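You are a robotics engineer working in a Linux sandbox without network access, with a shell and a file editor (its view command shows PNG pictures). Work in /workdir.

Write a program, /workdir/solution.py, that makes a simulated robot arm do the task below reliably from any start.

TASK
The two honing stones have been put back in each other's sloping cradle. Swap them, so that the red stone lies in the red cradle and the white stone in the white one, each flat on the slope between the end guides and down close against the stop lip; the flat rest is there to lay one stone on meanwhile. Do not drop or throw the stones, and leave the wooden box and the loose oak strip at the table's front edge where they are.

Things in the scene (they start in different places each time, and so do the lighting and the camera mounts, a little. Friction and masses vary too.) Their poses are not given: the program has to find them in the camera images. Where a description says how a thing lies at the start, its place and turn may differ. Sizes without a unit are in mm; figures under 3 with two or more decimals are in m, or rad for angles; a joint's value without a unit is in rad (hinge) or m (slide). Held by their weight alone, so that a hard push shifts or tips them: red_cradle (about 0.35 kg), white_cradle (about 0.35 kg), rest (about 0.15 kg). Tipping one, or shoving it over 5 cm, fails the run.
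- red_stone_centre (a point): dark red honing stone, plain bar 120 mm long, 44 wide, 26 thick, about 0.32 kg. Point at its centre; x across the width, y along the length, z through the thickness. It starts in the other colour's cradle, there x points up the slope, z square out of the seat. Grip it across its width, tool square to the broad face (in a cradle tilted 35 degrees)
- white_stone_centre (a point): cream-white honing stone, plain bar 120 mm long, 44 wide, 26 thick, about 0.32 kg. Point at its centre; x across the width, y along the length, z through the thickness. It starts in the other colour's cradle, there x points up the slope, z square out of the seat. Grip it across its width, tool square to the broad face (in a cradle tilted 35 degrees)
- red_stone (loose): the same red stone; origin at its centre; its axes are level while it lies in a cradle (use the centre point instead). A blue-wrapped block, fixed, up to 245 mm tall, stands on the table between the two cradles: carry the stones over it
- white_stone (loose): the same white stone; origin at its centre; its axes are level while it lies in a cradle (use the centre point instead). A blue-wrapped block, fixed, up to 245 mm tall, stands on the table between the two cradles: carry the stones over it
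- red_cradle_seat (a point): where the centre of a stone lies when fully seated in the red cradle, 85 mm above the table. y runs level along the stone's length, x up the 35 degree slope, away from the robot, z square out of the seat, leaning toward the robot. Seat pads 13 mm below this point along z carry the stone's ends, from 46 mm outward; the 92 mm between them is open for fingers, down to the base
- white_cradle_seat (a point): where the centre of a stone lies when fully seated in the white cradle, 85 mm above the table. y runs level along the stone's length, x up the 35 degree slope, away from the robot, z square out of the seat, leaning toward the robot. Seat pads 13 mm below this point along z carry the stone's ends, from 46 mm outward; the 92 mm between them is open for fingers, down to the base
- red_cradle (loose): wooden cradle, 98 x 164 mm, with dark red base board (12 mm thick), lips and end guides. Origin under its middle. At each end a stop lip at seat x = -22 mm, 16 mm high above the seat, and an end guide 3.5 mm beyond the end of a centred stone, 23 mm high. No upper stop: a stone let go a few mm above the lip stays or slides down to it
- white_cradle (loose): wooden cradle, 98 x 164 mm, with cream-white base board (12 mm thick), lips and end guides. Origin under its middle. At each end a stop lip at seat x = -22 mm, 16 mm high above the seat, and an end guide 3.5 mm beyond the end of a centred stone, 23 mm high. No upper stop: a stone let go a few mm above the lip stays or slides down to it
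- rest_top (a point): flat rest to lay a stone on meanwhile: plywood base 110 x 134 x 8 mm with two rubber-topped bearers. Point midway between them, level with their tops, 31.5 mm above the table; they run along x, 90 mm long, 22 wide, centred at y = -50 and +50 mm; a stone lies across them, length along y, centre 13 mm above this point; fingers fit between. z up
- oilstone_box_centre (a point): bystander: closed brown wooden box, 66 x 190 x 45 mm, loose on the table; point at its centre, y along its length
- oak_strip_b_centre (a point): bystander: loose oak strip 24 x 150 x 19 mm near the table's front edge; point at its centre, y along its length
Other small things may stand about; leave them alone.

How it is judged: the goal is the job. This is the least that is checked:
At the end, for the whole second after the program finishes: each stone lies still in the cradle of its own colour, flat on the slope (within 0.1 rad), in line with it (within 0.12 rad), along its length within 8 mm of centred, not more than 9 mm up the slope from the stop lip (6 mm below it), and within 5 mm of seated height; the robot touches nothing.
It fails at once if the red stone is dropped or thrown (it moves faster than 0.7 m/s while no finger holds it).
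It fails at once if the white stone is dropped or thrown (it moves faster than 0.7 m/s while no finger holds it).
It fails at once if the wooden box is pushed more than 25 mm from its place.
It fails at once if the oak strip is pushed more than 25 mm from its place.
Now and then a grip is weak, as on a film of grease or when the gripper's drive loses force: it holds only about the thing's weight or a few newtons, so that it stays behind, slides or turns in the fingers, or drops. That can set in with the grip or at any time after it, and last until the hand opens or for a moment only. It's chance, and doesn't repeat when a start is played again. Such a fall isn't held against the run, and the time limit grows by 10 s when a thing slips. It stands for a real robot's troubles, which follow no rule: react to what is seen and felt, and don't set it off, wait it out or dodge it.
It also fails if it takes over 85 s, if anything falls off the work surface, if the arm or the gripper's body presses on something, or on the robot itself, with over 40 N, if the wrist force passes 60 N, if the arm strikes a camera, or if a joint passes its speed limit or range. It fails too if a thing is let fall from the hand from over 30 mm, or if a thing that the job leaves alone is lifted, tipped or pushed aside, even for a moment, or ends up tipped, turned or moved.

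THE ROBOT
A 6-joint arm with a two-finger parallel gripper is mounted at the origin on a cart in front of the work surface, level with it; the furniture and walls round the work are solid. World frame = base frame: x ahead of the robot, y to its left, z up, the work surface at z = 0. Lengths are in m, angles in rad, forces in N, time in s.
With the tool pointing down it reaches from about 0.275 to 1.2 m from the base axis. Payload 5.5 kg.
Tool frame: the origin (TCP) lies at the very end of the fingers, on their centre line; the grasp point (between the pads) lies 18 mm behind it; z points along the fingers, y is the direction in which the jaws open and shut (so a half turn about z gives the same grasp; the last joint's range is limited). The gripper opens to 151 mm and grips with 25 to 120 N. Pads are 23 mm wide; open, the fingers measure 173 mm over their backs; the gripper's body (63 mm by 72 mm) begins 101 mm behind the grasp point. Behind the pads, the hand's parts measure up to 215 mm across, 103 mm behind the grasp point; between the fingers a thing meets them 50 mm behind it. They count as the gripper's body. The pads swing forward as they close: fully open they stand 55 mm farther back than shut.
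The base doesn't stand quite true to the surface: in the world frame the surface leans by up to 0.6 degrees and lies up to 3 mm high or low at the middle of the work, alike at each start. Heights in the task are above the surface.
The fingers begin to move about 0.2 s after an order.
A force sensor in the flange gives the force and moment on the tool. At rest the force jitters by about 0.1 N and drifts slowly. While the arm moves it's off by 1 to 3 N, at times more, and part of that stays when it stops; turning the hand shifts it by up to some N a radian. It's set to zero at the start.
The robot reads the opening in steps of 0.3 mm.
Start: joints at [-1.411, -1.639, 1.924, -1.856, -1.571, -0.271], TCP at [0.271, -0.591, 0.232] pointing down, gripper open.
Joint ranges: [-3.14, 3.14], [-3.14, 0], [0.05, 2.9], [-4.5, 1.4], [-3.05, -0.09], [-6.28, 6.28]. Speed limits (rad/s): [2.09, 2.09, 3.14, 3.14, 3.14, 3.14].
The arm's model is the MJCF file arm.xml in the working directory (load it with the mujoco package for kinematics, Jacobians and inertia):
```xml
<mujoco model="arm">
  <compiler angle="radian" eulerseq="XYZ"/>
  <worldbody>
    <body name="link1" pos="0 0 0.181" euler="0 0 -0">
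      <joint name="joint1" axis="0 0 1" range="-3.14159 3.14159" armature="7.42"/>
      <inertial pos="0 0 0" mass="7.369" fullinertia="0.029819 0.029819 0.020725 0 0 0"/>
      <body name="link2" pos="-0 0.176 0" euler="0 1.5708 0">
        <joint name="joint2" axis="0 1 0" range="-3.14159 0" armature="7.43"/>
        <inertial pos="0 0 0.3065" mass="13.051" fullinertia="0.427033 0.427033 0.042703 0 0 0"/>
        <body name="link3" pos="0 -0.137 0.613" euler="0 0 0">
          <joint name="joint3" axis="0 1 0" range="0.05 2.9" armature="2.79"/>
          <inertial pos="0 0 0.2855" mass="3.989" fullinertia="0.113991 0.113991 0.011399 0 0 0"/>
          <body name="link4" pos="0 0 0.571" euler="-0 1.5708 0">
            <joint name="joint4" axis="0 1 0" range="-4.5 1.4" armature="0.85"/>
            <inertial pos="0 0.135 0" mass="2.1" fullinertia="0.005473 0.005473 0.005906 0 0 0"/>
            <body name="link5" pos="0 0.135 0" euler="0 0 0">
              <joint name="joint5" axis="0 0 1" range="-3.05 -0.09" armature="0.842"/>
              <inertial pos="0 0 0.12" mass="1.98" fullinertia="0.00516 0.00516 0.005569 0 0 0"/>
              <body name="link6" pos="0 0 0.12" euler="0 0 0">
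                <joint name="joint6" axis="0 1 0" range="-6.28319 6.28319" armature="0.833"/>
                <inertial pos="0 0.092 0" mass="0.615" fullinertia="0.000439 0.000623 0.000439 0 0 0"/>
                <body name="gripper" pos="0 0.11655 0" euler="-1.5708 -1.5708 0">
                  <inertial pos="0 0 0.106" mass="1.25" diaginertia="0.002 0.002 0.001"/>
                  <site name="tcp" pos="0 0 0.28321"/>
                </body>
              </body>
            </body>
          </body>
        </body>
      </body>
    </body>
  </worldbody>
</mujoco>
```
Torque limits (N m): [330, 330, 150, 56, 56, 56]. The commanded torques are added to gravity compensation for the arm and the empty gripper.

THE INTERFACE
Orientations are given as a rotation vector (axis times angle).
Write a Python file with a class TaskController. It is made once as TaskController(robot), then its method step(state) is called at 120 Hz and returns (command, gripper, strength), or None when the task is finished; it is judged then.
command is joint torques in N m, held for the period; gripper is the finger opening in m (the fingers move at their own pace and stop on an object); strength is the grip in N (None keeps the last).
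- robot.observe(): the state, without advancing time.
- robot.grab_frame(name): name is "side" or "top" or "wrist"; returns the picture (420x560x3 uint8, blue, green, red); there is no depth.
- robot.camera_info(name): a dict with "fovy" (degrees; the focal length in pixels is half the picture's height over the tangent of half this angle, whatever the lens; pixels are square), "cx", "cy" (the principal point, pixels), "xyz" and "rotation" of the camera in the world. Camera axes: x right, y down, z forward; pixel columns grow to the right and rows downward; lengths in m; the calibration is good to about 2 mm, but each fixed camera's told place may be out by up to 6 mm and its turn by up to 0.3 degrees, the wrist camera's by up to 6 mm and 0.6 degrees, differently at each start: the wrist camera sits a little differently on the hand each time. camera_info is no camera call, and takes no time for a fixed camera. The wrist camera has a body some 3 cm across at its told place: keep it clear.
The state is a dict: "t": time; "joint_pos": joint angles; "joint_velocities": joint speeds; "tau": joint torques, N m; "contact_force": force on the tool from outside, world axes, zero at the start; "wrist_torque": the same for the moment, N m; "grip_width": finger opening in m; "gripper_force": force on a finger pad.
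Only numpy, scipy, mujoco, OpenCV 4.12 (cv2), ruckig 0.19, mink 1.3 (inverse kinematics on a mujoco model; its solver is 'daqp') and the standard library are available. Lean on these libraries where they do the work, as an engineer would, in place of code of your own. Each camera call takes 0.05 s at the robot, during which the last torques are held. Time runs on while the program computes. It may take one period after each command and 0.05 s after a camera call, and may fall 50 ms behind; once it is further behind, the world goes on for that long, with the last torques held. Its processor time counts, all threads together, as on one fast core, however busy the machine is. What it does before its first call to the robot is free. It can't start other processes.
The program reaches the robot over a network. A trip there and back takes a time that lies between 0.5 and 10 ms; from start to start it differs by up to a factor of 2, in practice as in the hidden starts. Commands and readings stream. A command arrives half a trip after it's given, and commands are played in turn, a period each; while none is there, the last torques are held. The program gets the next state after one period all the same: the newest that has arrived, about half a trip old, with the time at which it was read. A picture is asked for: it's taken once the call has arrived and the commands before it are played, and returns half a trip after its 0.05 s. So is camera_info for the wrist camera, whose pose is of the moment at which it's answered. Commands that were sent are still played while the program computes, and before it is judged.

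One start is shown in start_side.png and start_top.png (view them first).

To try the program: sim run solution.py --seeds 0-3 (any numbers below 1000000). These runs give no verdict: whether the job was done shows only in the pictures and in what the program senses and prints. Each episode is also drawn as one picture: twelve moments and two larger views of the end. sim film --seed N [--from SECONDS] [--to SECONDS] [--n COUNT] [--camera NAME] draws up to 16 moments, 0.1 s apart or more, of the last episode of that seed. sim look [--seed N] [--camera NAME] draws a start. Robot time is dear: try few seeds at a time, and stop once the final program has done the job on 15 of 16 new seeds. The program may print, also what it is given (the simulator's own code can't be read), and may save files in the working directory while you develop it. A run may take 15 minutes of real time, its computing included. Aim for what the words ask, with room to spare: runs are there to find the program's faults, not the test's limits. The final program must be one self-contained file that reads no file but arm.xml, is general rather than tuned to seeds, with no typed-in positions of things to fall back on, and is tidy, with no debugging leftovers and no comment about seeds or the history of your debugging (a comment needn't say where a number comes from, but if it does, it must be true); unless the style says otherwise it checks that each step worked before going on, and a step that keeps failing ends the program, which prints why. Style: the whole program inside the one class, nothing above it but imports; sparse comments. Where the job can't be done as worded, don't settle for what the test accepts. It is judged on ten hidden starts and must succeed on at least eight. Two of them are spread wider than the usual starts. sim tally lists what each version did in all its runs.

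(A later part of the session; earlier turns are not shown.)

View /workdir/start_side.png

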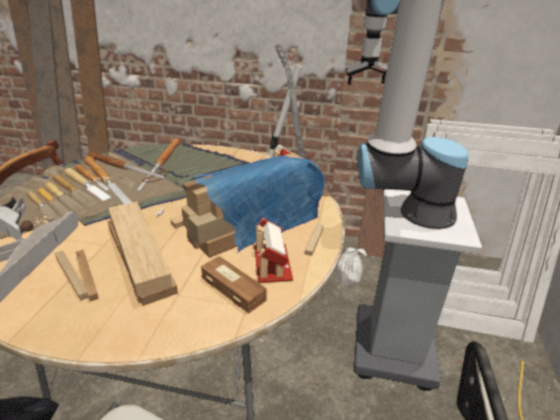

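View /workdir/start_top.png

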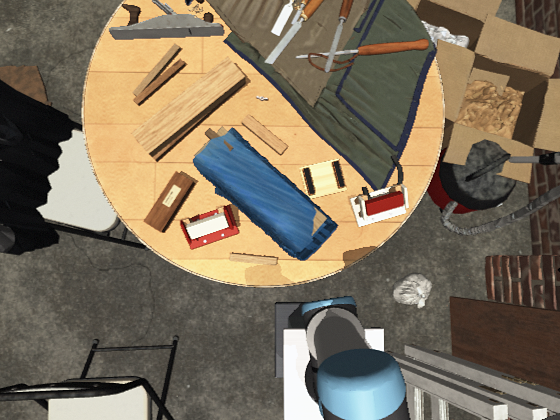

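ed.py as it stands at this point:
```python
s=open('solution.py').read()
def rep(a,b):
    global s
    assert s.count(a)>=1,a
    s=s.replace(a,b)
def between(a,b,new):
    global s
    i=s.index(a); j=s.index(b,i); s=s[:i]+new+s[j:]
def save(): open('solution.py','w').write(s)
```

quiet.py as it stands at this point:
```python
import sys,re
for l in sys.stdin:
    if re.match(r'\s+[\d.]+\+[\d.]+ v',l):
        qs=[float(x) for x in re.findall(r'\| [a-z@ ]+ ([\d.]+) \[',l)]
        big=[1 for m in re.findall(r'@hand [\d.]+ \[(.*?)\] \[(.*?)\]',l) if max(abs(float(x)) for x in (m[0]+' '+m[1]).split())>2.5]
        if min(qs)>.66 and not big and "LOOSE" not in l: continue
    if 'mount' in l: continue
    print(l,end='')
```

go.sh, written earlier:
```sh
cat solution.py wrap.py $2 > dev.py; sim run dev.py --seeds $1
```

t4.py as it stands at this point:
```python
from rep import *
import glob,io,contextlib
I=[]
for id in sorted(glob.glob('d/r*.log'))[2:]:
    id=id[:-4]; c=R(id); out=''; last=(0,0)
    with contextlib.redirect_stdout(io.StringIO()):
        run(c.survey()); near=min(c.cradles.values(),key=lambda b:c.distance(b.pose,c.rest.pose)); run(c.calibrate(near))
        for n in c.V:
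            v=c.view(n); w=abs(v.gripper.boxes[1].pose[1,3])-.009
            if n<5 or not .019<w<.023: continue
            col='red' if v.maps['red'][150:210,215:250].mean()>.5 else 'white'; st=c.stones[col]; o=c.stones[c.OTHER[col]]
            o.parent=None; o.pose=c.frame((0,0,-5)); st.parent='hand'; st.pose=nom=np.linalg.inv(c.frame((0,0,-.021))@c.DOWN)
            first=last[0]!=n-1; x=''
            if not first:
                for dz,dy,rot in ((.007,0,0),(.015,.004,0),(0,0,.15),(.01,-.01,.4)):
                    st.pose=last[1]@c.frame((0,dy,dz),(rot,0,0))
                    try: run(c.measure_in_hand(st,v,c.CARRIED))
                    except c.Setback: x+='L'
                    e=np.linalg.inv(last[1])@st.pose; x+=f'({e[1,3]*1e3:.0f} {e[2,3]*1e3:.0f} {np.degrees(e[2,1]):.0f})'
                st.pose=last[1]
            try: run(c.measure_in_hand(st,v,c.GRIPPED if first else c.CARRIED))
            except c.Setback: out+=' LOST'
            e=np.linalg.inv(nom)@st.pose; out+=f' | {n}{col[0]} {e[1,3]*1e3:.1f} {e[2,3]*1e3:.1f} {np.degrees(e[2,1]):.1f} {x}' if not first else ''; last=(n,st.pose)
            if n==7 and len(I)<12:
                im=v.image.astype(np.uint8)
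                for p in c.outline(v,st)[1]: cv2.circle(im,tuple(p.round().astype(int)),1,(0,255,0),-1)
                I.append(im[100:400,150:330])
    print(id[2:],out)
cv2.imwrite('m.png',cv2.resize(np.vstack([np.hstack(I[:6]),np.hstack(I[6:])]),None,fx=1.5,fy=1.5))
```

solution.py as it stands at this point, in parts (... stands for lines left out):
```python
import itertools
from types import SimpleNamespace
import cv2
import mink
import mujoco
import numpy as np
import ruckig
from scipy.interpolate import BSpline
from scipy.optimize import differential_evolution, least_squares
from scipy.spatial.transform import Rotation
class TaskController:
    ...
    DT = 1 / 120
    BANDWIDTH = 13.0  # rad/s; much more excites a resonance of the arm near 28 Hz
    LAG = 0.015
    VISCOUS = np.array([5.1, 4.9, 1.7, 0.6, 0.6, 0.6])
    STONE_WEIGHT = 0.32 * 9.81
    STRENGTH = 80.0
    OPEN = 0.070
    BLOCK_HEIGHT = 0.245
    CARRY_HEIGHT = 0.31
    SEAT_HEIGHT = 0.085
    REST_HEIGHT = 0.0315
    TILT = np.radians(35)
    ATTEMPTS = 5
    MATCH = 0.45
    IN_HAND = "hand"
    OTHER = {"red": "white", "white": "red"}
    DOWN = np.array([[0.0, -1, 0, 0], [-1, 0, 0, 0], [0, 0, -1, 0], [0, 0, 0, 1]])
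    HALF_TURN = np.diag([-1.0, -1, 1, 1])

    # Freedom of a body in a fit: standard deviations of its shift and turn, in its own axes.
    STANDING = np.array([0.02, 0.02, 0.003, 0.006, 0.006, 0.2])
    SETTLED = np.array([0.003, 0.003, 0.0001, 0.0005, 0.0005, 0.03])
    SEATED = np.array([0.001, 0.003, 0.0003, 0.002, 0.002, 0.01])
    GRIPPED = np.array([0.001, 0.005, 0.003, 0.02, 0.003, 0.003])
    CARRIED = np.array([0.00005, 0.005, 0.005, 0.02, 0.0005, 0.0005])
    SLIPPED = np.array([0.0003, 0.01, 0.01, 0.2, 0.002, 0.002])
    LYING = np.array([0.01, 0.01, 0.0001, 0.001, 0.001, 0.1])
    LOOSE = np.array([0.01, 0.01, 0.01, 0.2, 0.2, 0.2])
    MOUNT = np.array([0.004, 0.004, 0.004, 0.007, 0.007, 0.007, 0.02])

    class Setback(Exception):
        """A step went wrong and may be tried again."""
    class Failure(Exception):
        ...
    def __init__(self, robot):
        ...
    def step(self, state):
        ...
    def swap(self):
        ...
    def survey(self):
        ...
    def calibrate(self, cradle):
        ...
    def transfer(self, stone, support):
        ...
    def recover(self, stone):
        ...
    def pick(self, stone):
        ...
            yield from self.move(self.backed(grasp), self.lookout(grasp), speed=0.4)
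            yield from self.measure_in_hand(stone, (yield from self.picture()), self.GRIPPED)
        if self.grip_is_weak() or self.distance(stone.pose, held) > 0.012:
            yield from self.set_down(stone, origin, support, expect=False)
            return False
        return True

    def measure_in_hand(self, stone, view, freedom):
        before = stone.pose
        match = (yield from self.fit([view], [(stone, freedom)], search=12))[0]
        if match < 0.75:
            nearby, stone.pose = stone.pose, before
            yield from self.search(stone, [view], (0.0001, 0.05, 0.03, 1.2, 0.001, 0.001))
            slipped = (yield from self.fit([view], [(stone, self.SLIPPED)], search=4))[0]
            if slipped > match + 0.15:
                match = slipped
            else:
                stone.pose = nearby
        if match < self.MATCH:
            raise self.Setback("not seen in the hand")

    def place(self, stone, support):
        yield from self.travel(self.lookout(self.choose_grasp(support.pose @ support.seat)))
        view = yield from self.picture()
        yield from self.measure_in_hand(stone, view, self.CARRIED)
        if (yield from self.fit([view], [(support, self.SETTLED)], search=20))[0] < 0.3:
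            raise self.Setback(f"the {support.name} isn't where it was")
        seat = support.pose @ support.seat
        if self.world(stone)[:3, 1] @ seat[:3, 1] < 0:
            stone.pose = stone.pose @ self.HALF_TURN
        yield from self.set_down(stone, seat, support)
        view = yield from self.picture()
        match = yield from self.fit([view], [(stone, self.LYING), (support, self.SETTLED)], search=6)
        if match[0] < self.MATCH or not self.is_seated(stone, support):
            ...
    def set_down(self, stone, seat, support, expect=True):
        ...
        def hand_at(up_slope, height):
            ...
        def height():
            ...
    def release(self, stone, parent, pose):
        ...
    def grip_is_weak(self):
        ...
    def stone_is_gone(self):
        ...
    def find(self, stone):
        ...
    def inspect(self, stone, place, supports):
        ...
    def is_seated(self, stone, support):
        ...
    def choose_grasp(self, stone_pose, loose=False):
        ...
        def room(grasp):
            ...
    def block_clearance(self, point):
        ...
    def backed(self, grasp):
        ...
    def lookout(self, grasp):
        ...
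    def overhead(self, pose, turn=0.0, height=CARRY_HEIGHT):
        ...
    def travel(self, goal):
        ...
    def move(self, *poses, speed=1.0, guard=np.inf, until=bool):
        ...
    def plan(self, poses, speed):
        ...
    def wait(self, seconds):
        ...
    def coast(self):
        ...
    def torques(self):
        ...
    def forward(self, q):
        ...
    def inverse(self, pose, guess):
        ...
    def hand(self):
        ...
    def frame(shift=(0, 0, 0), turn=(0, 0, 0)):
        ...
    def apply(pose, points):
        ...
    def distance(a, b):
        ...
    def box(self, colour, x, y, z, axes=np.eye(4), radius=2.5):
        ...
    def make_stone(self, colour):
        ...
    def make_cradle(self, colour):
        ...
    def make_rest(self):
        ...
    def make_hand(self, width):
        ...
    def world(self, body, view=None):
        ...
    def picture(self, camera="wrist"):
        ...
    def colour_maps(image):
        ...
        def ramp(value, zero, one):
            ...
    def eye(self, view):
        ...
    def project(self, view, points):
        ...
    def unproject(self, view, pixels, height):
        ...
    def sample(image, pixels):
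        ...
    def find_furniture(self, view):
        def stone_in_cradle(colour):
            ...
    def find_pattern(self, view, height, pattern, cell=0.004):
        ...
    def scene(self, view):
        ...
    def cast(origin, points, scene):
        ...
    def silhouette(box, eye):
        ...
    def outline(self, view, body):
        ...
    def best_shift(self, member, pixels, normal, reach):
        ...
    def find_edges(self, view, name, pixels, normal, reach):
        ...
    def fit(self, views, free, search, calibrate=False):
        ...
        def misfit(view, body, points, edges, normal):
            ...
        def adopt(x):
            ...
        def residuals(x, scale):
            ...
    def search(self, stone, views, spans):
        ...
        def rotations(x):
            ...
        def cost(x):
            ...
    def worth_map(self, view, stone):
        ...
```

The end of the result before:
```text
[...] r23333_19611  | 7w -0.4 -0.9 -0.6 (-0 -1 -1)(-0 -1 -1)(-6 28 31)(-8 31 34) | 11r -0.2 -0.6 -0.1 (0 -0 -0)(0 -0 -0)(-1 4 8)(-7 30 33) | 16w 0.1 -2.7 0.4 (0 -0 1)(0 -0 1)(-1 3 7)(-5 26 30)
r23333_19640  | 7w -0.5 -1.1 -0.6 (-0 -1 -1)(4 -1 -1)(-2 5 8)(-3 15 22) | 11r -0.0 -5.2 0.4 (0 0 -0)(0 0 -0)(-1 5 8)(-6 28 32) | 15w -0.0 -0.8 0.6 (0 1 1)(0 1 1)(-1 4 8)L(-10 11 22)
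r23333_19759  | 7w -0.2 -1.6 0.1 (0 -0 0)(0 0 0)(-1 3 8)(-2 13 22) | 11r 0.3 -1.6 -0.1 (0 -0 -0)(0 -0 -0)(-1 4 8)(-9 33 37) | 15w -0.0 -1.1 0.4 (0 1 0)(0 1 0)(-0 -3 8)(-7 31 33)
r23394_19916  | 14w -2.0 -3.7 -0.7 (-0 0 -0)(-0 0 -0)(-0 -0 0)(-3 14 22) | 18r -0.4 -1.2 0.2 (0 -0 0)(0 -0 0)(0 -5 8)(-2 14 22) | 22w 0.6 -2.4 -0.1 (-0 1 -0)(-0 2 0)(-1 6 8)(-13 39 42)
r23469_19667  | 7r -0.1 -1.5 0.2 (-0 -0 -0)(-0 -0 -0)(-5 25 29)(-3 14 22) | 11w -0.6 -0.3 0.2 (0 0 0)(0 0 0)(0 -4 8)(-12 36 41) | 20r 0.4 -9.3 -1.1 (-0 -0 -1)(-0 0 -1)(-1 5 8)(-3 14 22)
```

```bash
cd /workdir; cat > e8.py <<'E'
from ed import *
between("    def measure_in_hand","    def place",'''    def measure_in_hand(self, stone, view, freedom):
        """A turn or long slide in the fingers is believed only if it explains clearly more of the outline."""
        before, results = stone.pose, []

        def try_fit(freedom, handicap):
            match = (yield from self.fit([view], [(stone, freedom)], search=12))[0]
            results.append((handicap * match * len(self.outline(view, stone)[0]), match, stone.pose))

        yield from try_fit(freedom, 1.0)
        if results[0][1] < 0.9:
            stone.pose = before
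            yield from try_fit(self.SLIPPED, 0.85)
        if max(result[1] for result in results) < 0.8:
            stone.pose = before @ self.frame((0, 0, -0.012))
            yield from self.search(stone, [view], (0.0001, 0.04, 0.015, 1.0, 0.001, 0.001))
            yield from try_fit(self.SLIPPED, 0.8)
        _, match, stone.pose = max(results, key=lambda result: result[0])
        if match < self.MATCH:
            stone.pose = before
            raise self.Setback("not seen in the hand")

''')
rep("SLIPPED = np.array([0.0003,","SLIPPED = np.array([0.0001,")
save()
E
python e8.py; sed -i 's/(0,0,.15),(.01,-.01,.4)/(0,0,.15),(.005,0,-.15),(.01,-.01,.4)/' t4.py; python t4.py
```

```text
r22131_19390  | 7w -0.5 -1.0 -0.3 (-0 -1 0)(-1 3 -5)(-0 -1 1)(-0 -1 0)(-4 17 22)
r22131_19496  | 7r -0.7 -0.6 -0.2 (-0 -0 -0)(-0 -0 -0)(-0 -0 -0)(-0 -0 -0)(-2 5 8) | 11w -0.5 0.6 0.0 (0 0 0)(0 0 0)(0 -0 0)(0 -0 0)(0 0 0) | 15r -0.5 0.7 -0.3 (0 1 -0)(0 1 -0)(0 1 -1)(0 1 -1)(-2 7 10)
r22131_19632  | 7r -0.0 -1.5 -0.5 (-0 -0 -0)(-0 -0 -0)(-0 -0 -0)(-0 -0 -0)(-3 13 22) | 11w -0.6 -0.6 0.4 (-0 0 0)(-0 0 0)(5 0 0)(-0 0 0)(-0 0 0)
r22131_19858  | 7w -0.5 -0.6 0.2 (1 -1 -0)(1 -1 -0)(1 -1 0)(1 -1 -0)(-1 5 9) | 11r 0.3 -2.1 0.3 (-0 -0 1)(-0 -0 1)(-0 -1 1)(-0 -1 1)(-0 -0 1) | 15w -0.1 0.7 -0.6 (-0 1 -0)(-0 1 -0)(-0 1 -0)(-0 1 -1)(0 1 -0)
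r22152_19463  | 7r -1.0 -0.4 0.1 (-0 -0 0)(-0 0 0)(-0 -0 1)(-0 -0 1)(-2 6 9) | 11w -0.3 0.9 -0.0 (0 -0 0)(0 -0 0)(0 -0 0)(0 -0 0)(0 0 0)
r22174_19876  | 7r -0.4 -1.1 -0.3 (-0 -0 0)(-0 0 0)(-0 -0 0)(-0 -0 0)(-2 5 8) | 11w -0.6 1.4 0.2 (0 -0 -0)(0 -0 -0)(0 -0 0)(0 -0 -0)(-0 0 2)
r22292_19360  | 7w -0.3 -0.8 -0.1 (1 -1 0)(6 -1 0)(1 -1 1)(6 -1 -0)(-10 11 22) | 11r -0.5 -1.1 -0.4 (0 -1 0)(0 -0 0)(0 -1 0)(0 -1 0)(0 -1 0) | 15w -0.3 -1.1 1.2 (-0 2 0)(-0 2 0)(-0 1 0)(-0 1 -0)(-0 1 0)
r22292_19537  | 7w -0.4 -0.8 -0.3 (-0 -0 -0)(-0 0 -0)(-0 -1 -1)(-0 -1 -1)(-2 8 11) | 11r -0.2 -1.5 0.3 (0 -0 0)(0 0 0)(0 -0 1)(0 -0 0)(-2 4 8) | 15w 0.3 -1.3 0.3 (0 0 0)(0 0 0)(5 -0 1)(5 0 1)(0 0 1)
r22292_19874  | 7w -0.3 -3.8 0.2 (-0 -1 1)(-0 -0 1)(-0 -1 1)(-0 -1 1)(-2 7 12) | 11r -0.1 -0.7 0.4 (-0 0 0)(-0 0 0)(-0 -0 0)(-0 -0 0)(-2 7 10) | 15w -0.2 -0.9 0.6 (0 1 0)(0 1 0)(0 1 0)(0 1 0)(-19 0 0)
r22292_19928  | 7r -0.5 -0.6 -0.3 (-0 0 -0)(-0 1 -0)(-0 0 -0)(-0 0 -0)(-3 5 7) | 11w -0.7 -0.2 -0.4 (0 -0 -0)(0 -0 -0)(0 -0 -0)(0 -0 -0)(0 -1 -0) | 15r -0.1 -5.8 0.4 (0 0 0)(0 0 0)(0 -0 0)(0 -0 0)(0 0 0)
r22343_19470  | 7r -0.2 -0.9 0.0 (-0 -0 0)(-0 0 0)(-0 -0 0)(-0 -0 0)(-3 14 22) | 11w -0.4 -0.4 -0.2 (0 -0 -0)(0 -0 -0)(0 -0 -0)(0 -0 -0)(0 -1 0) | 15r -0.1 -1.0 0.1 (0 1 -0)(0 1 -0)(0 1 -0)(0 1 -0)(0 0 -0)
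r22344_19530  | 7r -0.2 -0.7 0.1 (-0 0 0)(-0 0 0)(-0 0 0)(-0 0 0)(-2 6 8) | 11w -0.3 -0.3 -0.2 (0 -0 -0)(0 -0 -0)(0 -0 0)(0 -0 -0)(0 -1 0) | 15r 0.1 -0.7 0.1 (0 1 -0)(0 1 -0)(0 1 -0)(0 1 -1)(0 0 -0)
r22344_19709  | 7w -0.6 0.1 -0.1 (-0 0 0)(-0 0 0)(-0 -0 1)(-0 0 1)(-3 14 22) | 11r -0.2 -1.6 -0.1 (-0 -1 -0)(-0 -0 0)(-0 -1 -0)(-0 -1 -0)(0 -1 0) | 15w 0.2 -0.7 0.2 (0 0 -0)(0 0 -0)(0 0 -0)(0 0 -0)(0 1 -0)
r22347_19550  | 7r -0.4 -0.5 -0.1 (-0 0 -0)(-0 0 -0)(-0 0 0)(-0 0 -0)(-3 14 22) | 11w -0.5 -0.3 -0.1 (-0 -0 0)(-0 -0 0)(-0 -0 0)(-0 -0 0)L(-10 10 22)
r22638_19858  | 7w -0.5 -0.6 -0.2 (1 -1 -0)(1 -1 -0)(1 -1 -0)(1 -1 -0)(-1 5 9) | 14r -0.0 -8.8 0.1 (0 -0 0)(0 -0 0)(0 -1 0)(0 -0 0)(-0 -0 0) | 18w -0.1 -0.0 0.2 (-0 1 -0)(-0 1 -0)(-0 1 -0)(-0 1 -0)(-0 1 0)
r22745_19878  | 7r -0.5 -0.3 0.3 (-0 0 1)(-0 0 0)(-0 0 1)(-0 0 1)(-2 5 8)
r22798_19629  | 7w -0.5 -0.6 -0.7 (-0 0 -1)(-0 1 -1)(-0 1 -2)(-0 1 -2)(-2 11 13) | 11r 0.1 -1.8 -0.1 (0 -1 0)(0 -0 0)(0 -1 0)(0 -1 0)(-2 4 8)
r22854_19606 
r23333_19587  | 7w -0.8 -0.6 -0.6 (-1 4 -6)(-1 4 -6)(-1 4 -6)(-1 4 -8)(-4 19 22) | 8w -0.8 -0.8 -0.3 (-1 5 -6)(-1 5 -7)(-1 4 8)(-1 5 -8)(-3 19 22) | 9w -0.8 -0.8 -0.3 (-1 6 -7)(-1 6 -7)(-0 -4 8)(-1 5 -8)(-3 19 22) | 10w -0.8 -0.8 -0.3 (-1 6 -7)(-1 6 -7)(-0 0 -0)(-1 5 -8)(-3 18 22) | 11w -0.8 -0.8 -0.4 (-1 6 -7)(-1 6 -7)(0 -4 8)(-1 6 -8)(-3 18 22)
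r23333_19611  | 7w -0.4 -0.9 -0.6 (-0 -1 -1)(-0 -1 -1)(-0 -1 -1)(-0 -1 -1)(-0 -1 -1) | 11r -0.2 -0.6 -0.1 (0 -0 -0)(0 -0 -0)(0 -0 -0)(0 -0 -0)(0 -1 -0) | 16w 0.1 -2.7 0.4 (0 -0 1)(0 -0 1)(0 -0 2)(0 -0 1)(0 0 2)
r23333_19640  | 7w -0.5 -1.1 -0.6 (-0 -1 -1)(-0 -1 -1)(-0 -1 -1)(-0 -1 -1)(-2 7 10) | 11r -0.0 -5.2 0.4 (0 0 -0)(0 0 -0)(0 -0 0)(0 -0 -0)(0 -0 0) | 15w -0.0 -0.8 0.6 (0 1 1)(0 1 1)(0 0 1)(0 0 1)(-19 0 2)
r23333_19759  | 7w -0.2 -1.6 0.1 (0 -0 0)(0 0 0)(0 -0 0)(0 -0 0)(-0 1 3) | 11r 0.3 -1.6 -0.1 (0 -0 -0)(0 -0 -0)(0 -1 -0)(0 -1 -0)(0 -1 0) | 15w -0.0 -1.1 0.4 (0 1 0)(0 1 0)(0 0 0)(0 1 0)(-0 1 0)
r23394_19916  | 14w -2.0 -3.7 -0.7 (-0 0 -0)(-0 0 -0)(-0 -0 0)(-0 -0 -0)(-0 0 0) | 18r -0.4 -1.2 0.2 (0 -0 0)(0 -0 0)(0 -0 0)(0 -0 0)(0 -1 0) | 22w 0.6 -2.4 -0.1 (-0 1 -0)(-0 2 0)(-0 1 -0)(-0 1 -0)(-0 1 0)
r23469_19667  | 7r -0.1 -1.5 0.2 (-0 -0 -0)(-0 -0 -0)(-0 -0 -0)(-0 -0 -0)(-2 6 9) | 11w -0.6 -0.3 0.2 (0 0 0)(0 0 0)(0 0 0)(0 0 0)(0 -0 1) | 20r 0.4 -9.3 -1.1 (-0 -0 -1)(-0 0 -1)(-0 -0 -1)(-0 -0 -1)(-0 0 -1)
```

```bash
cd /workdir; sed -n '/def backed/,$p' solution.py; awk 'length>120' solution.py; sh go.sh 125,137 | python quiet.py
```

```text
    def backed(self, grasp):
        return grasp @ self.frame((0, 0, -0.042))

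    def lookout(self, grasp):
        return self.frame((0, 0, 0.018)) @ grasp @ self.frame((0, 0, -0.06))

    def overhead(self, pose, turn=0.0, height=CARRY_HEIGHT):
        """Tool pointing down above a pose."""
        yaw = np.arctan2(pose[0, 0], -pose[1, 0])
        return self.frame((*pose[:2, 3], max(height, pose[2, 3])), (0, 0, yaw + turn)) @ self.DOWN

    # ---- motion ----

    def travel(self, goal):
        here = self.forward(self.q)
        alike = here[:3, 0] @ goal[:3, 0] > 0.5
        if self.distance(here, goal) < 0.06 and alike:
            yield from self.move(goal)
            return
        room = [self.block_clearance(p * [1, 1, 0]) for p in np.linspace(here[:3, 3], goal[:3, 3], 20)]
        beside_block = min(room) > max(0.07, min(room[0], room[-1], 0.15) - 0.005)
        height = 0.19 if alike and beside_block and self.distance(here, goal) < 0.35 else self.CARRY_HEIGHT
        yield from self.move(self.overhead(here, 0, height), self.overhead(goal, 0, height), goal)

    def move(self, *poses, speed=1.0, guard=np.inf, until=bool):
        """Follows straight lines with rounded corners, and brakes if until() holds.

        If the hand lags by more than guard it has touched something: the move ends and returns True.
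        """
        path, length = self.plan(poses, speed)
        if path is None:
            return False
        slope, bend = path.derivative(), path.derivative(2)
        pace, out, limits = ruckig.Ruckig(1, self.DT), ruckig.OutputParameter(1), ruckig.InputParameter(1)
        limits.target_position, limits.max_velocity = [length], [1.0]
        limits.max_acceleration, limits.max_jerk = [2.5 / speed ** 0.5], [12.0 / speed]
        touched, result = False, ruckig.Result.Working
        while result == ruckig.Result.Working and not touched:
            result = pace.update(limits, out)
            out.pass_to_input(limits)
            s, v, a = out.new_position[0], out.new_velocity[0], out.new_acceleration[0]
            self.q, self.qd, self.qdd = path(s), slope(s) * v, slope(s) * a + bend(s) * v * v
            yield
            touched = self.distance(self.forward(self.q - self.LAG * self.qd), self.hand()) > guard
            if until() or self.stone_is_gone():
                limits.control_interface = ruckig.ControlInterface.Velocity
        self.qd, self.qdd = np.zeros((2, 6))
        if self.stone_is_gone():
            raise self.Setback("it slipped out of the fingers")
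        return touched

    def plan(self, poses, speed):
        """A joint-space spline whose parameter is the time taken at full pace."""
        knots, times, start = [self.q], [0.0], self.forward(self.q)
        for goal in poses:
            shift = goal[:3, 3] - start[:3, 3]
            turn = Rotation.from_matrix(start[:3, :3].T @ goal[:3, :3]).as_rotvec()
            duration = max(np.linalg.norm(shift) / 0.35, np.linalg.norm(turn) / 1.2) / speed
            count = int(np.ceil(duration / 0.08 - 0.01))
            for k in range(1, count + 1):
                pose = self.frame(shift * k / count) @ start @ self.frame(turn=turn * k / count)
                knots.append(self.inverse(pose, knots[-1]))
                times.append(times[-1] + max(duration / count, abs(knots[-1] - knots[-2]).max() / 1.2))
            start = goal
        if len(knots) == 1:
            return None, 0.0
        grid = np.linspace(0, times[-1], int(times[-1] / 0.2) + 3)
        points = np.array([np.interp(grid, times, joint) for joint in np.transpose(knots)]).T
        points = np.vstack([2 * points[0] - points[1], points, 2 * points[-1] - points[-2]])
        return BSpline(np.arange(-3, len(grid) + 3) * grid[1], points, 3), times[-1]

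    def wait(self, seconds):
        for _ in range(round(seconds / self.DT)):
            yield

    def coast(self):
        """Sends one command free of feedback noise, fit to be held through a camera call or a long sum."""
        self.coasting = True
        yield
        self.coasting = False

    def torques(self):
        model, data, w = self.model, self.data, self.BANDWIDTH
        q, qd = self.state["joint_pos"], self.state["joint_velocities"]
        data.qpos[:], data.qvel[:] = q, 0
        mujoco.mj_forward(model, data)
        gravity = data.qfrc_bias.copy()
        data.qvel[:] = self.qd
        mujoco.mj_forward(model, data)
        inertia, jacobian = np.zeros((6, 6)), np.zeros((3, 6))
        mujoco.mj_fullM(model, data, inertia)
        mujoco.mj_jacSite(model, data, jacobian, None, 0)
        tau = data.qfrc_bias - gravity + self.VISCOUS * self.qd + self.load * jacobian[2] + self.bias
        if self.coasting:
            return tau
        error = self.q - self.LAG * self.qd - q
        if not self.compliant:
            self.bias = self.bias + inertia @ error * 0.2 * w ** 3 * self.DT
        return tau + inertia @ (self.qdd + w * w * error + 1.4 * w * (self.qd - self.LAG * self.qdd - qd))

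    def forward(self, q):
        self.data.qpos[:] = q
        mujoco.mj_kinematics(self.model, self.data)
        pose = self.frame(self.data.site_xpos[0])
        pose[:3, :3] = self.data.site_xmat[0].reshape(3, 3)
        return pose

    def inverse(self, pose, guess):
        self.ik_state.update(guess)
        self.ik_task.set_target(mink.SE3.from_matrix(pose))
        for _ in range(25):
            change = mink.solve_ik(self.ik_state, [self.ik_task], 1.0, "daqp", limits=self.ik_limits)
            self.ik_state.integrate_inplace(change, 1.0)
            if abs(change).max() < 1e-3:
                break
        reached = self.forward(self.ik_state.q)
        if self.distance(reached, pose) > 0.002 or abs(reached - pose).max() > 0.2:
            raise self.Setback(f"the hand can't reach {pose[:3, 3].round(3)}")
        return self.ik_state.q.copy()

    def hand(self):
        return self.forward(self.state["joint_pos"])

    # ---- models: bodies made of coloured, round-edged boxes ----

    @staticmethod
    def frame(shift=(0, 0, 0), turn=(0, 0, 0)):
        pose = np.eye(4)
        pose[:3, :3], pose[:3, 3] = cv2.Rodrigues(np.array(turn, float))[0], shift
        return pose

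    @staticmethod
    def apply(pose, points):
        return points @ pose[:3, :3].T + pose[:3, 3]

    @staticmethod
    def distance(a, b):
        return np.linalg.norm(a[:3, 3] - b[:3, 3])

    def box(self, colour, x, y, z, axes=np.eye(4), radius=2.5):
        """Extents and edge radius in mm."""
        ends = np.sort([x, y, z]) / 1000
        return SimpleNamespace(colour=colour, pose=axes @ self.frame(ends.mean(1)),
                               half=np.ptp(ends, axis=1) / 2, radius=radius / 1000)

    def make_stone(self, colour):
        boxes = [self.box(colour, (-22, 22), (-60, 60), (-13, 13))]
        return SimpleNamespace(colour=colour, boxes=boxes, pose=self.slope, parent=self.cradles[self.OTHER[colour]])

    def make_cradle(self, colour):
        """Level axes at the seat point."""
        boxes = [self.box(colour, (-48, 50), (-82, 82), (-85, -73))]
        for s in (-1, 1):
            boxes += [self.box(colour, (-36.3, 36.3), (s * 63.5, s * 73), (-25, 10), self.slope),
                      self.box(colour, (-32, -22), (s * 46, s * 63.5), (-13, 3), self.slope, 1),
                      self.box("wood", (-34, 36), (s * 46, s * 64), (-25, -13), self.slope),
                      self.box("wood", (-16, 32), (s * 46, s * 68), (-73, -30))]
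        return SimpleNamespace(name=f"{colour} cradle", colour=colour, boxes=boxes, pose=None, parent=None,
                               seat=self.slope)

    def make_rest(self):
        boxes = [self.box("dark", (-43, 43), (s * 41, s * 59), (-1.5, 0), radius=0.3) for s in (-1, 1)]
        return SimpleNamespace(name="rest", boxes=boxes, pose=None, parent=None, seat=self.frame((0, 0, 0.013)))

    def make_hand(self, width):
        """The parts of the gripper that hide things from the wrist camera."""
        swing = np.arcsin(min(width / 0.16, 1))
        half, back = 500 * width, 80 * (1 - np.cos(swing))
        boxes = [self.box("hand", (-15, 15), (-40, 40), (-180, -133))]
        for s in (-1, 1):
            link = self.frame((0, 0, -0.125), (-s * swing, 0, 0))
            boxes += [self.box("hand", (-13, 13), (s * half, s * (half + 18)), (-back - 50, -back + 1)),
                      self.box("hand", (-13, 13), (s * 5, s * 22), (-10, 85), link),
                      self.box("hand", (-22, 22), (s * 16, s * 45), (-30, 82), link)]
        return SimpleNamespace(boxes=boxes, pose=np.eye(4), parent=self.IN_HAND)

    def world(self, body, view=None):
        if body.parent is None:
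            return body.pose
        if body.parent == self.IN_HAND:
            return (self.hand() if view is None else view.hand) @ body.pose
        return self.world(body.parent, view) @ body.pose

    # ---- vision ----

    def picture(self, camera="wrist"):
        yield from self.wait(0.12)
        yield from self.coast()
        image = self.robot.grab_frame(camera).astype(np.float32)
        info, state = self.robot.camera_info(camera), self.robot.observe()
        view = SimpleNamespace(image=image, maps=self.colour_maps(image), on_wrist=camera == "wrist",
                               focal=image.shape[0] / 2 / np.tan(np.radians(info["fovy"]) / 2),
                               centre=np.array([info["cx"], info["cy"]]),
                               pose=self.frame(info["xyz"], info["rotation"]),
                               hand=self.forward(state["joint_pos"]), gripper=self.make_hand(state["grip_width"]))
        if self.camera_on_hand is None:
            info = self.robot.camera_info("wrist")
            self.camera_on_hand = np.linalg.inv(view.hand) @ self.frame(info["xyz"], info["rotation"])
        yield
        return view

    @staticmethod
    def colour_maps(image):
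        """Soft membership of each pixel, from channel ratios so that shadows hardly matter."""
        def ramp(value, zero, one):
            return np.clip((value - zero) / (one - zero), 0, 1)

        b, g, r = cv2.split(image + 1)
        glare_tint, glare = (np.clip(cv2.erode(cv2.blur(v, (3, 3)), np.ones((21, 21))), 0, most)
                             for v, most in ((r - b, 45), (g, 70)))
        greyish = ramp(b / r, 0.62, 0.76) * ramp(b / r, 1.3, 1.15) * ramp(g, 55, 90)
        ungreen = np.maximum(ramp(cv2.blur((r + b) / g, (3, 3)), 1.8, 1.87), ramp(g, 130, 170))
        return {"red": ramp((r - g - 1.5 * abs(g - b)) / (r + 20), 0.08, 0.24) * ramp(r - g, 16, 30),
                "white": greyish * ungreen * (1 + 0.6 * ramp(g, 110, 230)),
                "dark": ramp(r - b - glare_tint, 28, 14) * ramp(g - glare, 70, 45) * ramp(b / r, 1.7, 1.4),
                "stripe": ramp(r / cv2.morphologyEx(r, cv2.MORPH_CLOSE, np.ones((13, 13))), 0.8, 0.55),
                "pale": ramp(g, 130, 190),
                "blue": ramp(b / r, 1.3, 1.7) * ramp(b, 40, 60)}

    def eye(self, view):
        return view.pose @ self.frame(self.mount_error[:3], self.mount_error[3:6]) if view.on_wrist else view.pose

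    def project(self, view, points):
        eye = self.eye(view)
        local = (points - eye[:3, 3]) @ eye[:3, :3]
        xy = local[..., :2] / np.maximum(local[..., 2:], 0.01)
        if view.on_wrist:
            xy = xy * (1 + self.mount_error[6] * np.minimum((xy * xy).sum(-1, keepdims=True), 1))
        return xy * view.focal + view.centre

    def unproject(self, view, pixels, height):
        eye = self.eye(view)
        rays = np.c_[(pixels - view.centre) / view.focal, np.ones(len(pixels))] @ eye[:3, :3].T
        return eye[:3, 3] + rays * (height - eye[2, 3]) / rays[:, 2:]

    @staticmethod
    def sample(image, pixels):
        return cv2.remap(image, pixels.astype(np.float32), None, cv2.INTER_LINEAR)

    def find_furniture(self, view):
        def stone_in_cradle(colour):
            return [(self.OTHER[colour], (0, 0.022), (0, 0.056), 1.0), (colour, (0, 0.016), (0, 0.05), -0.5),
                    (colour, (0, 0.04), (0.064, 0.08), 1.0), (colour, (0.032, 0.05), (0, 0.07), 0.7),
                    (self.OTHER[colour], (0.036, 0.06), (0, 0.08), -0.7), (colour, (0.085, 0.1), (0, 0.1), -0.5)]

        bearers = [("stripe", (0, 0.043), (0.042, 0.058), 2.0), ("pale", (0, 0.045), (0, 0.026), 0.4),
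                   ("stripe", (0, 0.045), (0, 0.03), -1.5), ("stripe", (0.052, 0.065), (0.04, 0.06), -0.5),
                   ("dark", (0, 0.045), (0, 0.03), -1.0), ("blue", (0, 0.055), (0, 0.065), -2.0)]
        targets = [(c, self.SEAT_HEIGHT, stone_in_cradle(c.colour)) for c in self.cradles.values()]
        for body, height, pattern in targets + [(self.rest, self.REST_HEIGHT, bearers)]:
            yield from self.coast()
            score, body.pose = self.find_pattern(view, height, pattern)
            if score < 0.9:
                raise self.Failure(f"the {body.name} isn't in the top picture")

    def find_pattern(self, view, height, pattern, cell=0.004):
        """Best level pose for a pattern of (colour, range of |x|, range of |y|, weight) patches."""
        xs, ys = np.arange(0.2, 1.1, cell), np.arange(-0.6, 0.85, cell)
        pixels = self.project(view, np.stack(np.meshgrid(xs, ys, [height], indexing="ij"), -1)[:, :, 0])
        maps = {colour: np.minimum(self.sample(view.maps[colour], pixels), 1) for colour, *_ in pattern}
        dx, dy = np.mgrid[-35:36, -35:36] * cell
        best = (-np.inf, None)
        for yaw in np.radians(np.arange(-84, 91, 6)):
            x, y = abs(dx * np.cos(yaw) + dy * np.sin(yaw)), abs(dy * np.cos(yaw) - dx * np.sin(yaw))
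            kernels = dict.fromkeys(maps, 0.0)
            for colour, (x0, x1), (y0, y1), weight in pattern:
                patch = (x >= x0) & (x <= x1) & (y >= y0) & (y <= y1)
                kernels[colour] = kernels[colour] + patch * weight / patch.sum()
            score = sum(cv2.filter2D(maps[c], -1, np.float32(k)) for c, k in kernels.items())
            i, j = np.unravel_index(score.argmax(), score.shape)
            if score[i, j] > best[0]:
                best = (score[i, j], self.frame((xs[i], ys[j], height), (0, 0, yaw)))
        return best

    def scene(self, view):
        bodies = [*self.cradles.values(), self.rest, *self.stones.values(), view.gripper]
        return [(self.world(body, view) @ box.pose, box) for body in bodies if body.pose is not None
                for box in body.boxes]

    @staticmethod
    def cast(origin, points, scene):
        """For the ray through each point, the first box it hits (-1 for none) and how far along."""
        poses, half = np.array([p for p, _ in scene]), np.array([b.half for _, b in scene])[:, :, None]
        start = np.einsum("ki,kij->kj", origin - poses[:, :3, 3], poses[:, :3, :3])[:, :, None]
        ray = poses[:, :3, :3].transpose(0, 2, 1) @ (points - origin).T + 1e-12
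        a, b = (-half - start) / ray, (half - start) / ray
        near, far = np.minimum(a, b).max(1), np.maximum(a, b).min(1)
        near[(near > far) | (near < 0)] = np.inf
        return np.where(np.isfinite(near.min(0)), near.argmin(0), -1), near.min(0)

    @staticmethod
    def silhouette(box, eye):
        """Points on a box's outline seen from eye, with their outward directions, in the box's axes."""
        half, points, along = box.half - box.radius, [], []
        for axis, si, sj in itertools.product(range(3), (-1, 1), (-1, 1)):
            i, j, count = (axis + 1) % 3, (axis + 2) % 3, int(half[axis] / 0.002)
            if count > 1 and (si * eye[i] > half[i]) != (sj * eye[j] > half[j]):
                edge = np.empty((count, 3))
                edge[:, i], edge[:, j] = si * half[i], sj * half[j]
                edge[:, axis] = ((2 * np.arange(count) + 1) / count - 1) * half[axis]
                points.append(edge)
                along.append(np.tile(np.eye(3)[axis], (count, 1)))
        points, along = np.vstack(points), np.vstack(along)
        out = np.cross(along, points - eye)
        out *= np.sign((out * points).sum(1, keepdims=True)) / np.linalg.norm(out, axis=1, keepdims=True)
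        return points + box.radius * out, along, out

    def outline(self, view, body):
        """Where the picture should show a body's colour ending: body points, pixels and outward normals."""
        scene, origin, pose = self.scene(view), self.eye(view)[:3, 3], self.world(body, view)
        colours = np.array([box.colour for _, box in scene] + ["none"])
        parts = []
        for box in body.boxes:
            if box.colour != "wood":
                points, along, out = self.silhouette(box, self.apply(np.linalg.inv(pose @ box.pose), origin))
                turn, index = (pose @ box.pose)[:3, :3].T, [b is box for _, b in scene].index(True)
                parts.append((self.apply(box.pose, points), along @ turn, out @ turn, np.full(len(points), index)))
        points, along, out, index = map(np.concatenate, zip(*parts))
        place = self.apply(pose, points)
        margin = 2.5 * np.linalg.norm(place - origin, axis=1, keepdims=True) / view.focal * out
        inside, _ = self.cast(origin, place - margin, scene)
        outside, depth = self.cast(origin, place + margin, scene)
        pixels = self.project(view, place)
        normal = (self.project(view, place + 1e-3 * along) - pixels)[:, ::-1] * [1, -1]
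        normal *= np.sign(((self.project(view, place + margin) - pixels) * normal).sum(1, keepdims=True))
        normal /= np.linalg.norm(normal, axis=1, keepdims=True) + 1e-12
        seen = ((inside == index) & (colours[outside] != colours[index]) & (colours[outside] != "hand")
                & (depth > 0.985) & (pixels > 5).all(1) & (pixels < np.array(view.image.shape[1::-1]) - 5).all(1))
        return points[seen], pixels[seen], normal[seen]

    def best_shift(self, member, pixels, normal, reach):
        shifts = np.mgrid[-reach:reach + 1:2, -reach:reach + 1:2].reshape(2, -1).T
        moved = pixels + shifts[:, None]
        score = (self.sample(member, moved - 2 * normal) - self.sample(member, moved + 2 * normal)).mean(1)
        return shifts[(score - 0.001 * np.linalg.norm(shifts, axis=1)).argmax()]

    def find_edges(self, view, name, pixels, normal, reach):
        member, shaded = view.maps[name], name != "dark"
        steps = np.arange(-reach - 2, reach + 3)
        profile = self.sample(member, pixels[:, None] + steps[:, None] * normal[:, None])
        drop, steps = (profile[:, :-4] + profile[:, 1:-3] - profile[:, 3:-1] - profile[:, 4:]) / 2, steps[2:-2]
        best = (drop * (1 - 0.4 * (steps / reach) ** 2)).argmax(1)
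        edges = pixels + steps[best, None] * normal
        for _ in range(2):
            colour = self.sample(view.image, edges[:, None] + np.linspace(-2.5, 2.5, 11)[:, None] * normal[:, None])
            if shaded:
                # A shaded face differs only in brightness, so brightness is given little say.
                own = colour[:, :1] / (np.linalg.norm(colour[:, :1], axis=2, keepdims=True) + 1)
                colour = colour - 0.85 * own * (colour * own).sum(2, keepdims=True)
            contrast = colour[:, 0] - colour[:, -1]
            share = np.einsum("nsc,nc->ns", colour - colour[:, -1:], contrast) / ((contrast ** 2).sum(1)[:, None] + 1)
            edges = edges + (np.clip(share, 0, 1).sum(1, keepdims=True) - 5.5) * 0.5 * normal
        return edges, drop[np.arange(len(best)), best] > 0.4

    def fit(self, views, free, search, calibrate=False):
        """Fits the (body, freedom) pairs to colour edges. Returns the share of each outline that matches."""
        bodies, starts = [body for body, _ in free], [body.pose for body, _ in free]
        x = np.zeros(6 * len(free) + 7 * calibrate)

        def misfit(view, body, points, edges, normal):
            return ((self.project(view, self.apply(self.world(body, view), points)) - edges) * normal).sum(1)

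        def adopt(x):
            for k, (body, freedom) in enumerate(free):
                change = x[6 * k:6 * k + 6] * freedom
                body.pose = starts[k] @ self.frame(change[:3], change[3:])
            if calibrate:
                self.mount_error = x[-7:] * self.MOUNT

        def residuals(x, scale):
            adopt(x)
            error = np.concatenate([np.zeros(0)] + [misfit(*match) for match in matches])
            return np.r_[np.sign(error) * np.sqrt(np.log1p((error / scale) ** 2)) * 0.5, x]

        for stage, reach in enumerate((7, 5, 3, 3)):
            yield from self.coast()
            matches, expected = [], np.zeros(len(free))
            for view, (k, body) in itertools.product(views, enumerate(bodies)):
                points, pixels, normal = self.outline(view, body)
                expected[k] += len(points)
                if len(points) < 8:
                    continue
                colour = body.boxes[0].colour
                if stage == 0:
                    pixels = pixels + self.best_shift(view.maps[colour], pixels, normal, search)
                edges, found = self.find_edges(view, colour, pixels, normal, reach)
                matches.append((view, body, points[found], edges[found], normal[found]))
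            x = least_squares(residuals, x, args=((3.0, 1.0, 0.6, 0.5)[stage],), method="lm", ftol=1e-3,
                              max_nfev=8).x
            adopt(x)
            yield from self.wait(0.03)
        close = [sum((abs(misfit(*m)) < 1.2).sum() for m in matches if m[1] is body) for body in bodies]
        return close / np.maximum(expected, 20)

    def search(self, stone, views, spans):
        """Global search round the stone's pose for the one whose silhouette best covers its colour."""
        half, points, normals = stone.boxes[0].half, [], []
        for axis, sign in itertools.product(range(3), (-1, 1)):
            ticks = [[sign] if k == axis else (np.arange(n) + 0.5) / n * 2 - 1 for k, n in enumerate((4, 9, 3))]
            face = np.array(list(itertools.product(*ticks))) * half
            points.append(face)
            normals.append(np.tile(np.eye(3)[axis] * sign * half.prod() / half[axis] / len(face), (len(face), 1)))
        points, normals = np.vstack(points), np.vstack(normals)
        worth = [self.worth_map(view, stone) for view in views]

        def rotations(x):
            return Rotation.from_euler("yxz", x[[4, 3, 5]].T).as_matrix()

        def cost(x):
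            total, turns = 0.0, np.swapaxes(rotations(x), -1, -2)
            for view, value in zip(views, worth):
                base = self.world(stone, view)
                place = self.apply(base, points @ turns + x[:3].T[..., None, :])
                ray = self.eye(view)[:3, 3] - place
                facing = np.maximum((normals @ turns @ base[:3, :3].T * ray).sum(-1), 0)
                solid_angle = facing / (ray * ray).sum(-1) ** 1.5
                total = total - (self.sample(value, self.project(view, place)) * solid_angle).sum(-1)
            return total

        yield from self.coast()
        best = differential_evolution(cost, [(-s, s) for s in spans], strategy="randtobest1bin", popsize=30, maxiter=50,
                                      tol=0, polish=False, vectorized=True, updating="deferred", seed=0).x
        change = self.frame(best[:3])
        change[:3, :3] = rotations(best)
        stone.pose = stone.pose @ change
        yield from self.wait(0.3)

    def worth_map(self, view, stone):
        """Positive on the stone's colour, negative off it, and neutral where its cradle or the hand explains it."""
        value = 2 * np.minimum(view.maps[stone.colour], 1) - 1
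        corners = np.array(list(itertools.product((-1, 1), repeat=3)))
        for pose, box in self.scene(view):
            if box is not stone.boxes[0] and box.colour in (stone.colour, "hand"):
                mask = np.zeros(value.shape, np.uint8)
                pixels = self.project(view, self.apply(pose, corners * (box.half + 0.002)))
                cv2.fillConvexPoly(mask, cv2.convexHull(np.int32(pixels)), 1)
                value[mask > 0] = 0 if box.colour == "hand" else np.minimum(value[mask > 0], 0.1)
        return cv2.GaussianBlur(value, (0, 0), 2.5)
seed 125: ran (67.42 s, 2.16 s of it while the program computed)
  peaks (forces smoothed over 0.04 s; joint_speed as a share of its limit): {'wrist_N': 14.38, 'joint_speed': 0.38}
  printed:
    d/r23773_19587
    17.0+0.17 v7 | white@hand 0.82 [-0.  -1.8  4.9] [-4.9  0.   0. ]
    48.7+0.17 v15 | white@hand 0.75 [-0.2  3.9  0.2] [ 0.4 -0.   0.1]
    48.9+0.17 v15 | white@hand 0.75 [-0.2  4.   0.2] [ 0.5 -0.   0.1]
    49.5+0.17 v15 | white@hand 0.75 [-0.1  4.  -0.2] [0.7 0.  0.1]
    51.0 s, white stone: it met something on the way down
    52.4+0.17 v16 | white@hand 0.75 [-0.2  3.9  0.2] [ 0.5 -0.   0.1]
    52.6+0.17 v16 | white@hand 0.75 [-0.2  3.9  0.2] [ 0.6 -0.   0.1]
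    53.3+0.17 v16 | white@hand 0.75 [-0.1  4.  -0.2] [0.7 0.  0.1]
    54.8 s, white stone: it met something on the way down
    56.2+0.17 v17 | white@hand 0.75 [-0.2  3.9  0.2] [ 0.5 -0.   0.1]
    56.4+0.17 v17 | white@hand 0.75 [-0.2  3.9  0.2] [ 0.5 -0.   0.1]
    57.0+0.17 v17 | white@hand 0.75 [-0.1  4.  -0.2] [ 0.4 -0.   0. ]
    58.5 s, white stone: it met something on the way down
    60.0+0.17 v18 | white@hand 0.75 [-0.2  3.9  0.2] [ 0.5 -0.   0.1]
    60.1+0.17 v18 | white@hand 0.75 [-0.2  3.9  0.1] [ 0.5 -0.   0.1]
    60.8+0.17 v18 | white@hand 0.78 [-0.1  4.  -0.3] [0.3 0.  0. ]
    62.3 s, white stone: it met something on the way down
    63.7+0.17 v19 | white@hand 0.75 [-0.2  4.   0.2] [ 0.5 -0.   0.1]
    63.9+0.17 v19 | white@hand 0.75 [-0.2  4.   0.2] [ 0.5 -0.   0.1]
    64.6+0.17 v19 | white@hand 0.75 [-0.1  4.  -0.2] [0.5 0.  0.1]
    66.1 s, white stone: it met something on the way down
    giving up: the white stone couldn't be put on the white cradle
seed 137: ran (60.32 s, 1.26 s of it while the program computed)
  peaks (forces smoothed over 0.04 s; joint_speed as a share of its limit): {'wrist_N': 13.67, 'joint_speed': 0.39}
  printed:
    d/r23773_19609
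    15.2 s, white stone: put back for a fresh grip
    50.4+0.17 v15 | white@hand 0.77 [ 0.  -1.2  5.1] [-4. -0.  0.]
    both stones are seated in their own cradles
seed 125 drawn, picture: /workdir/pics/film_33_125.png
seed 137 drawn, picture: /workdir/pics/film_33_137.png
2 run
```

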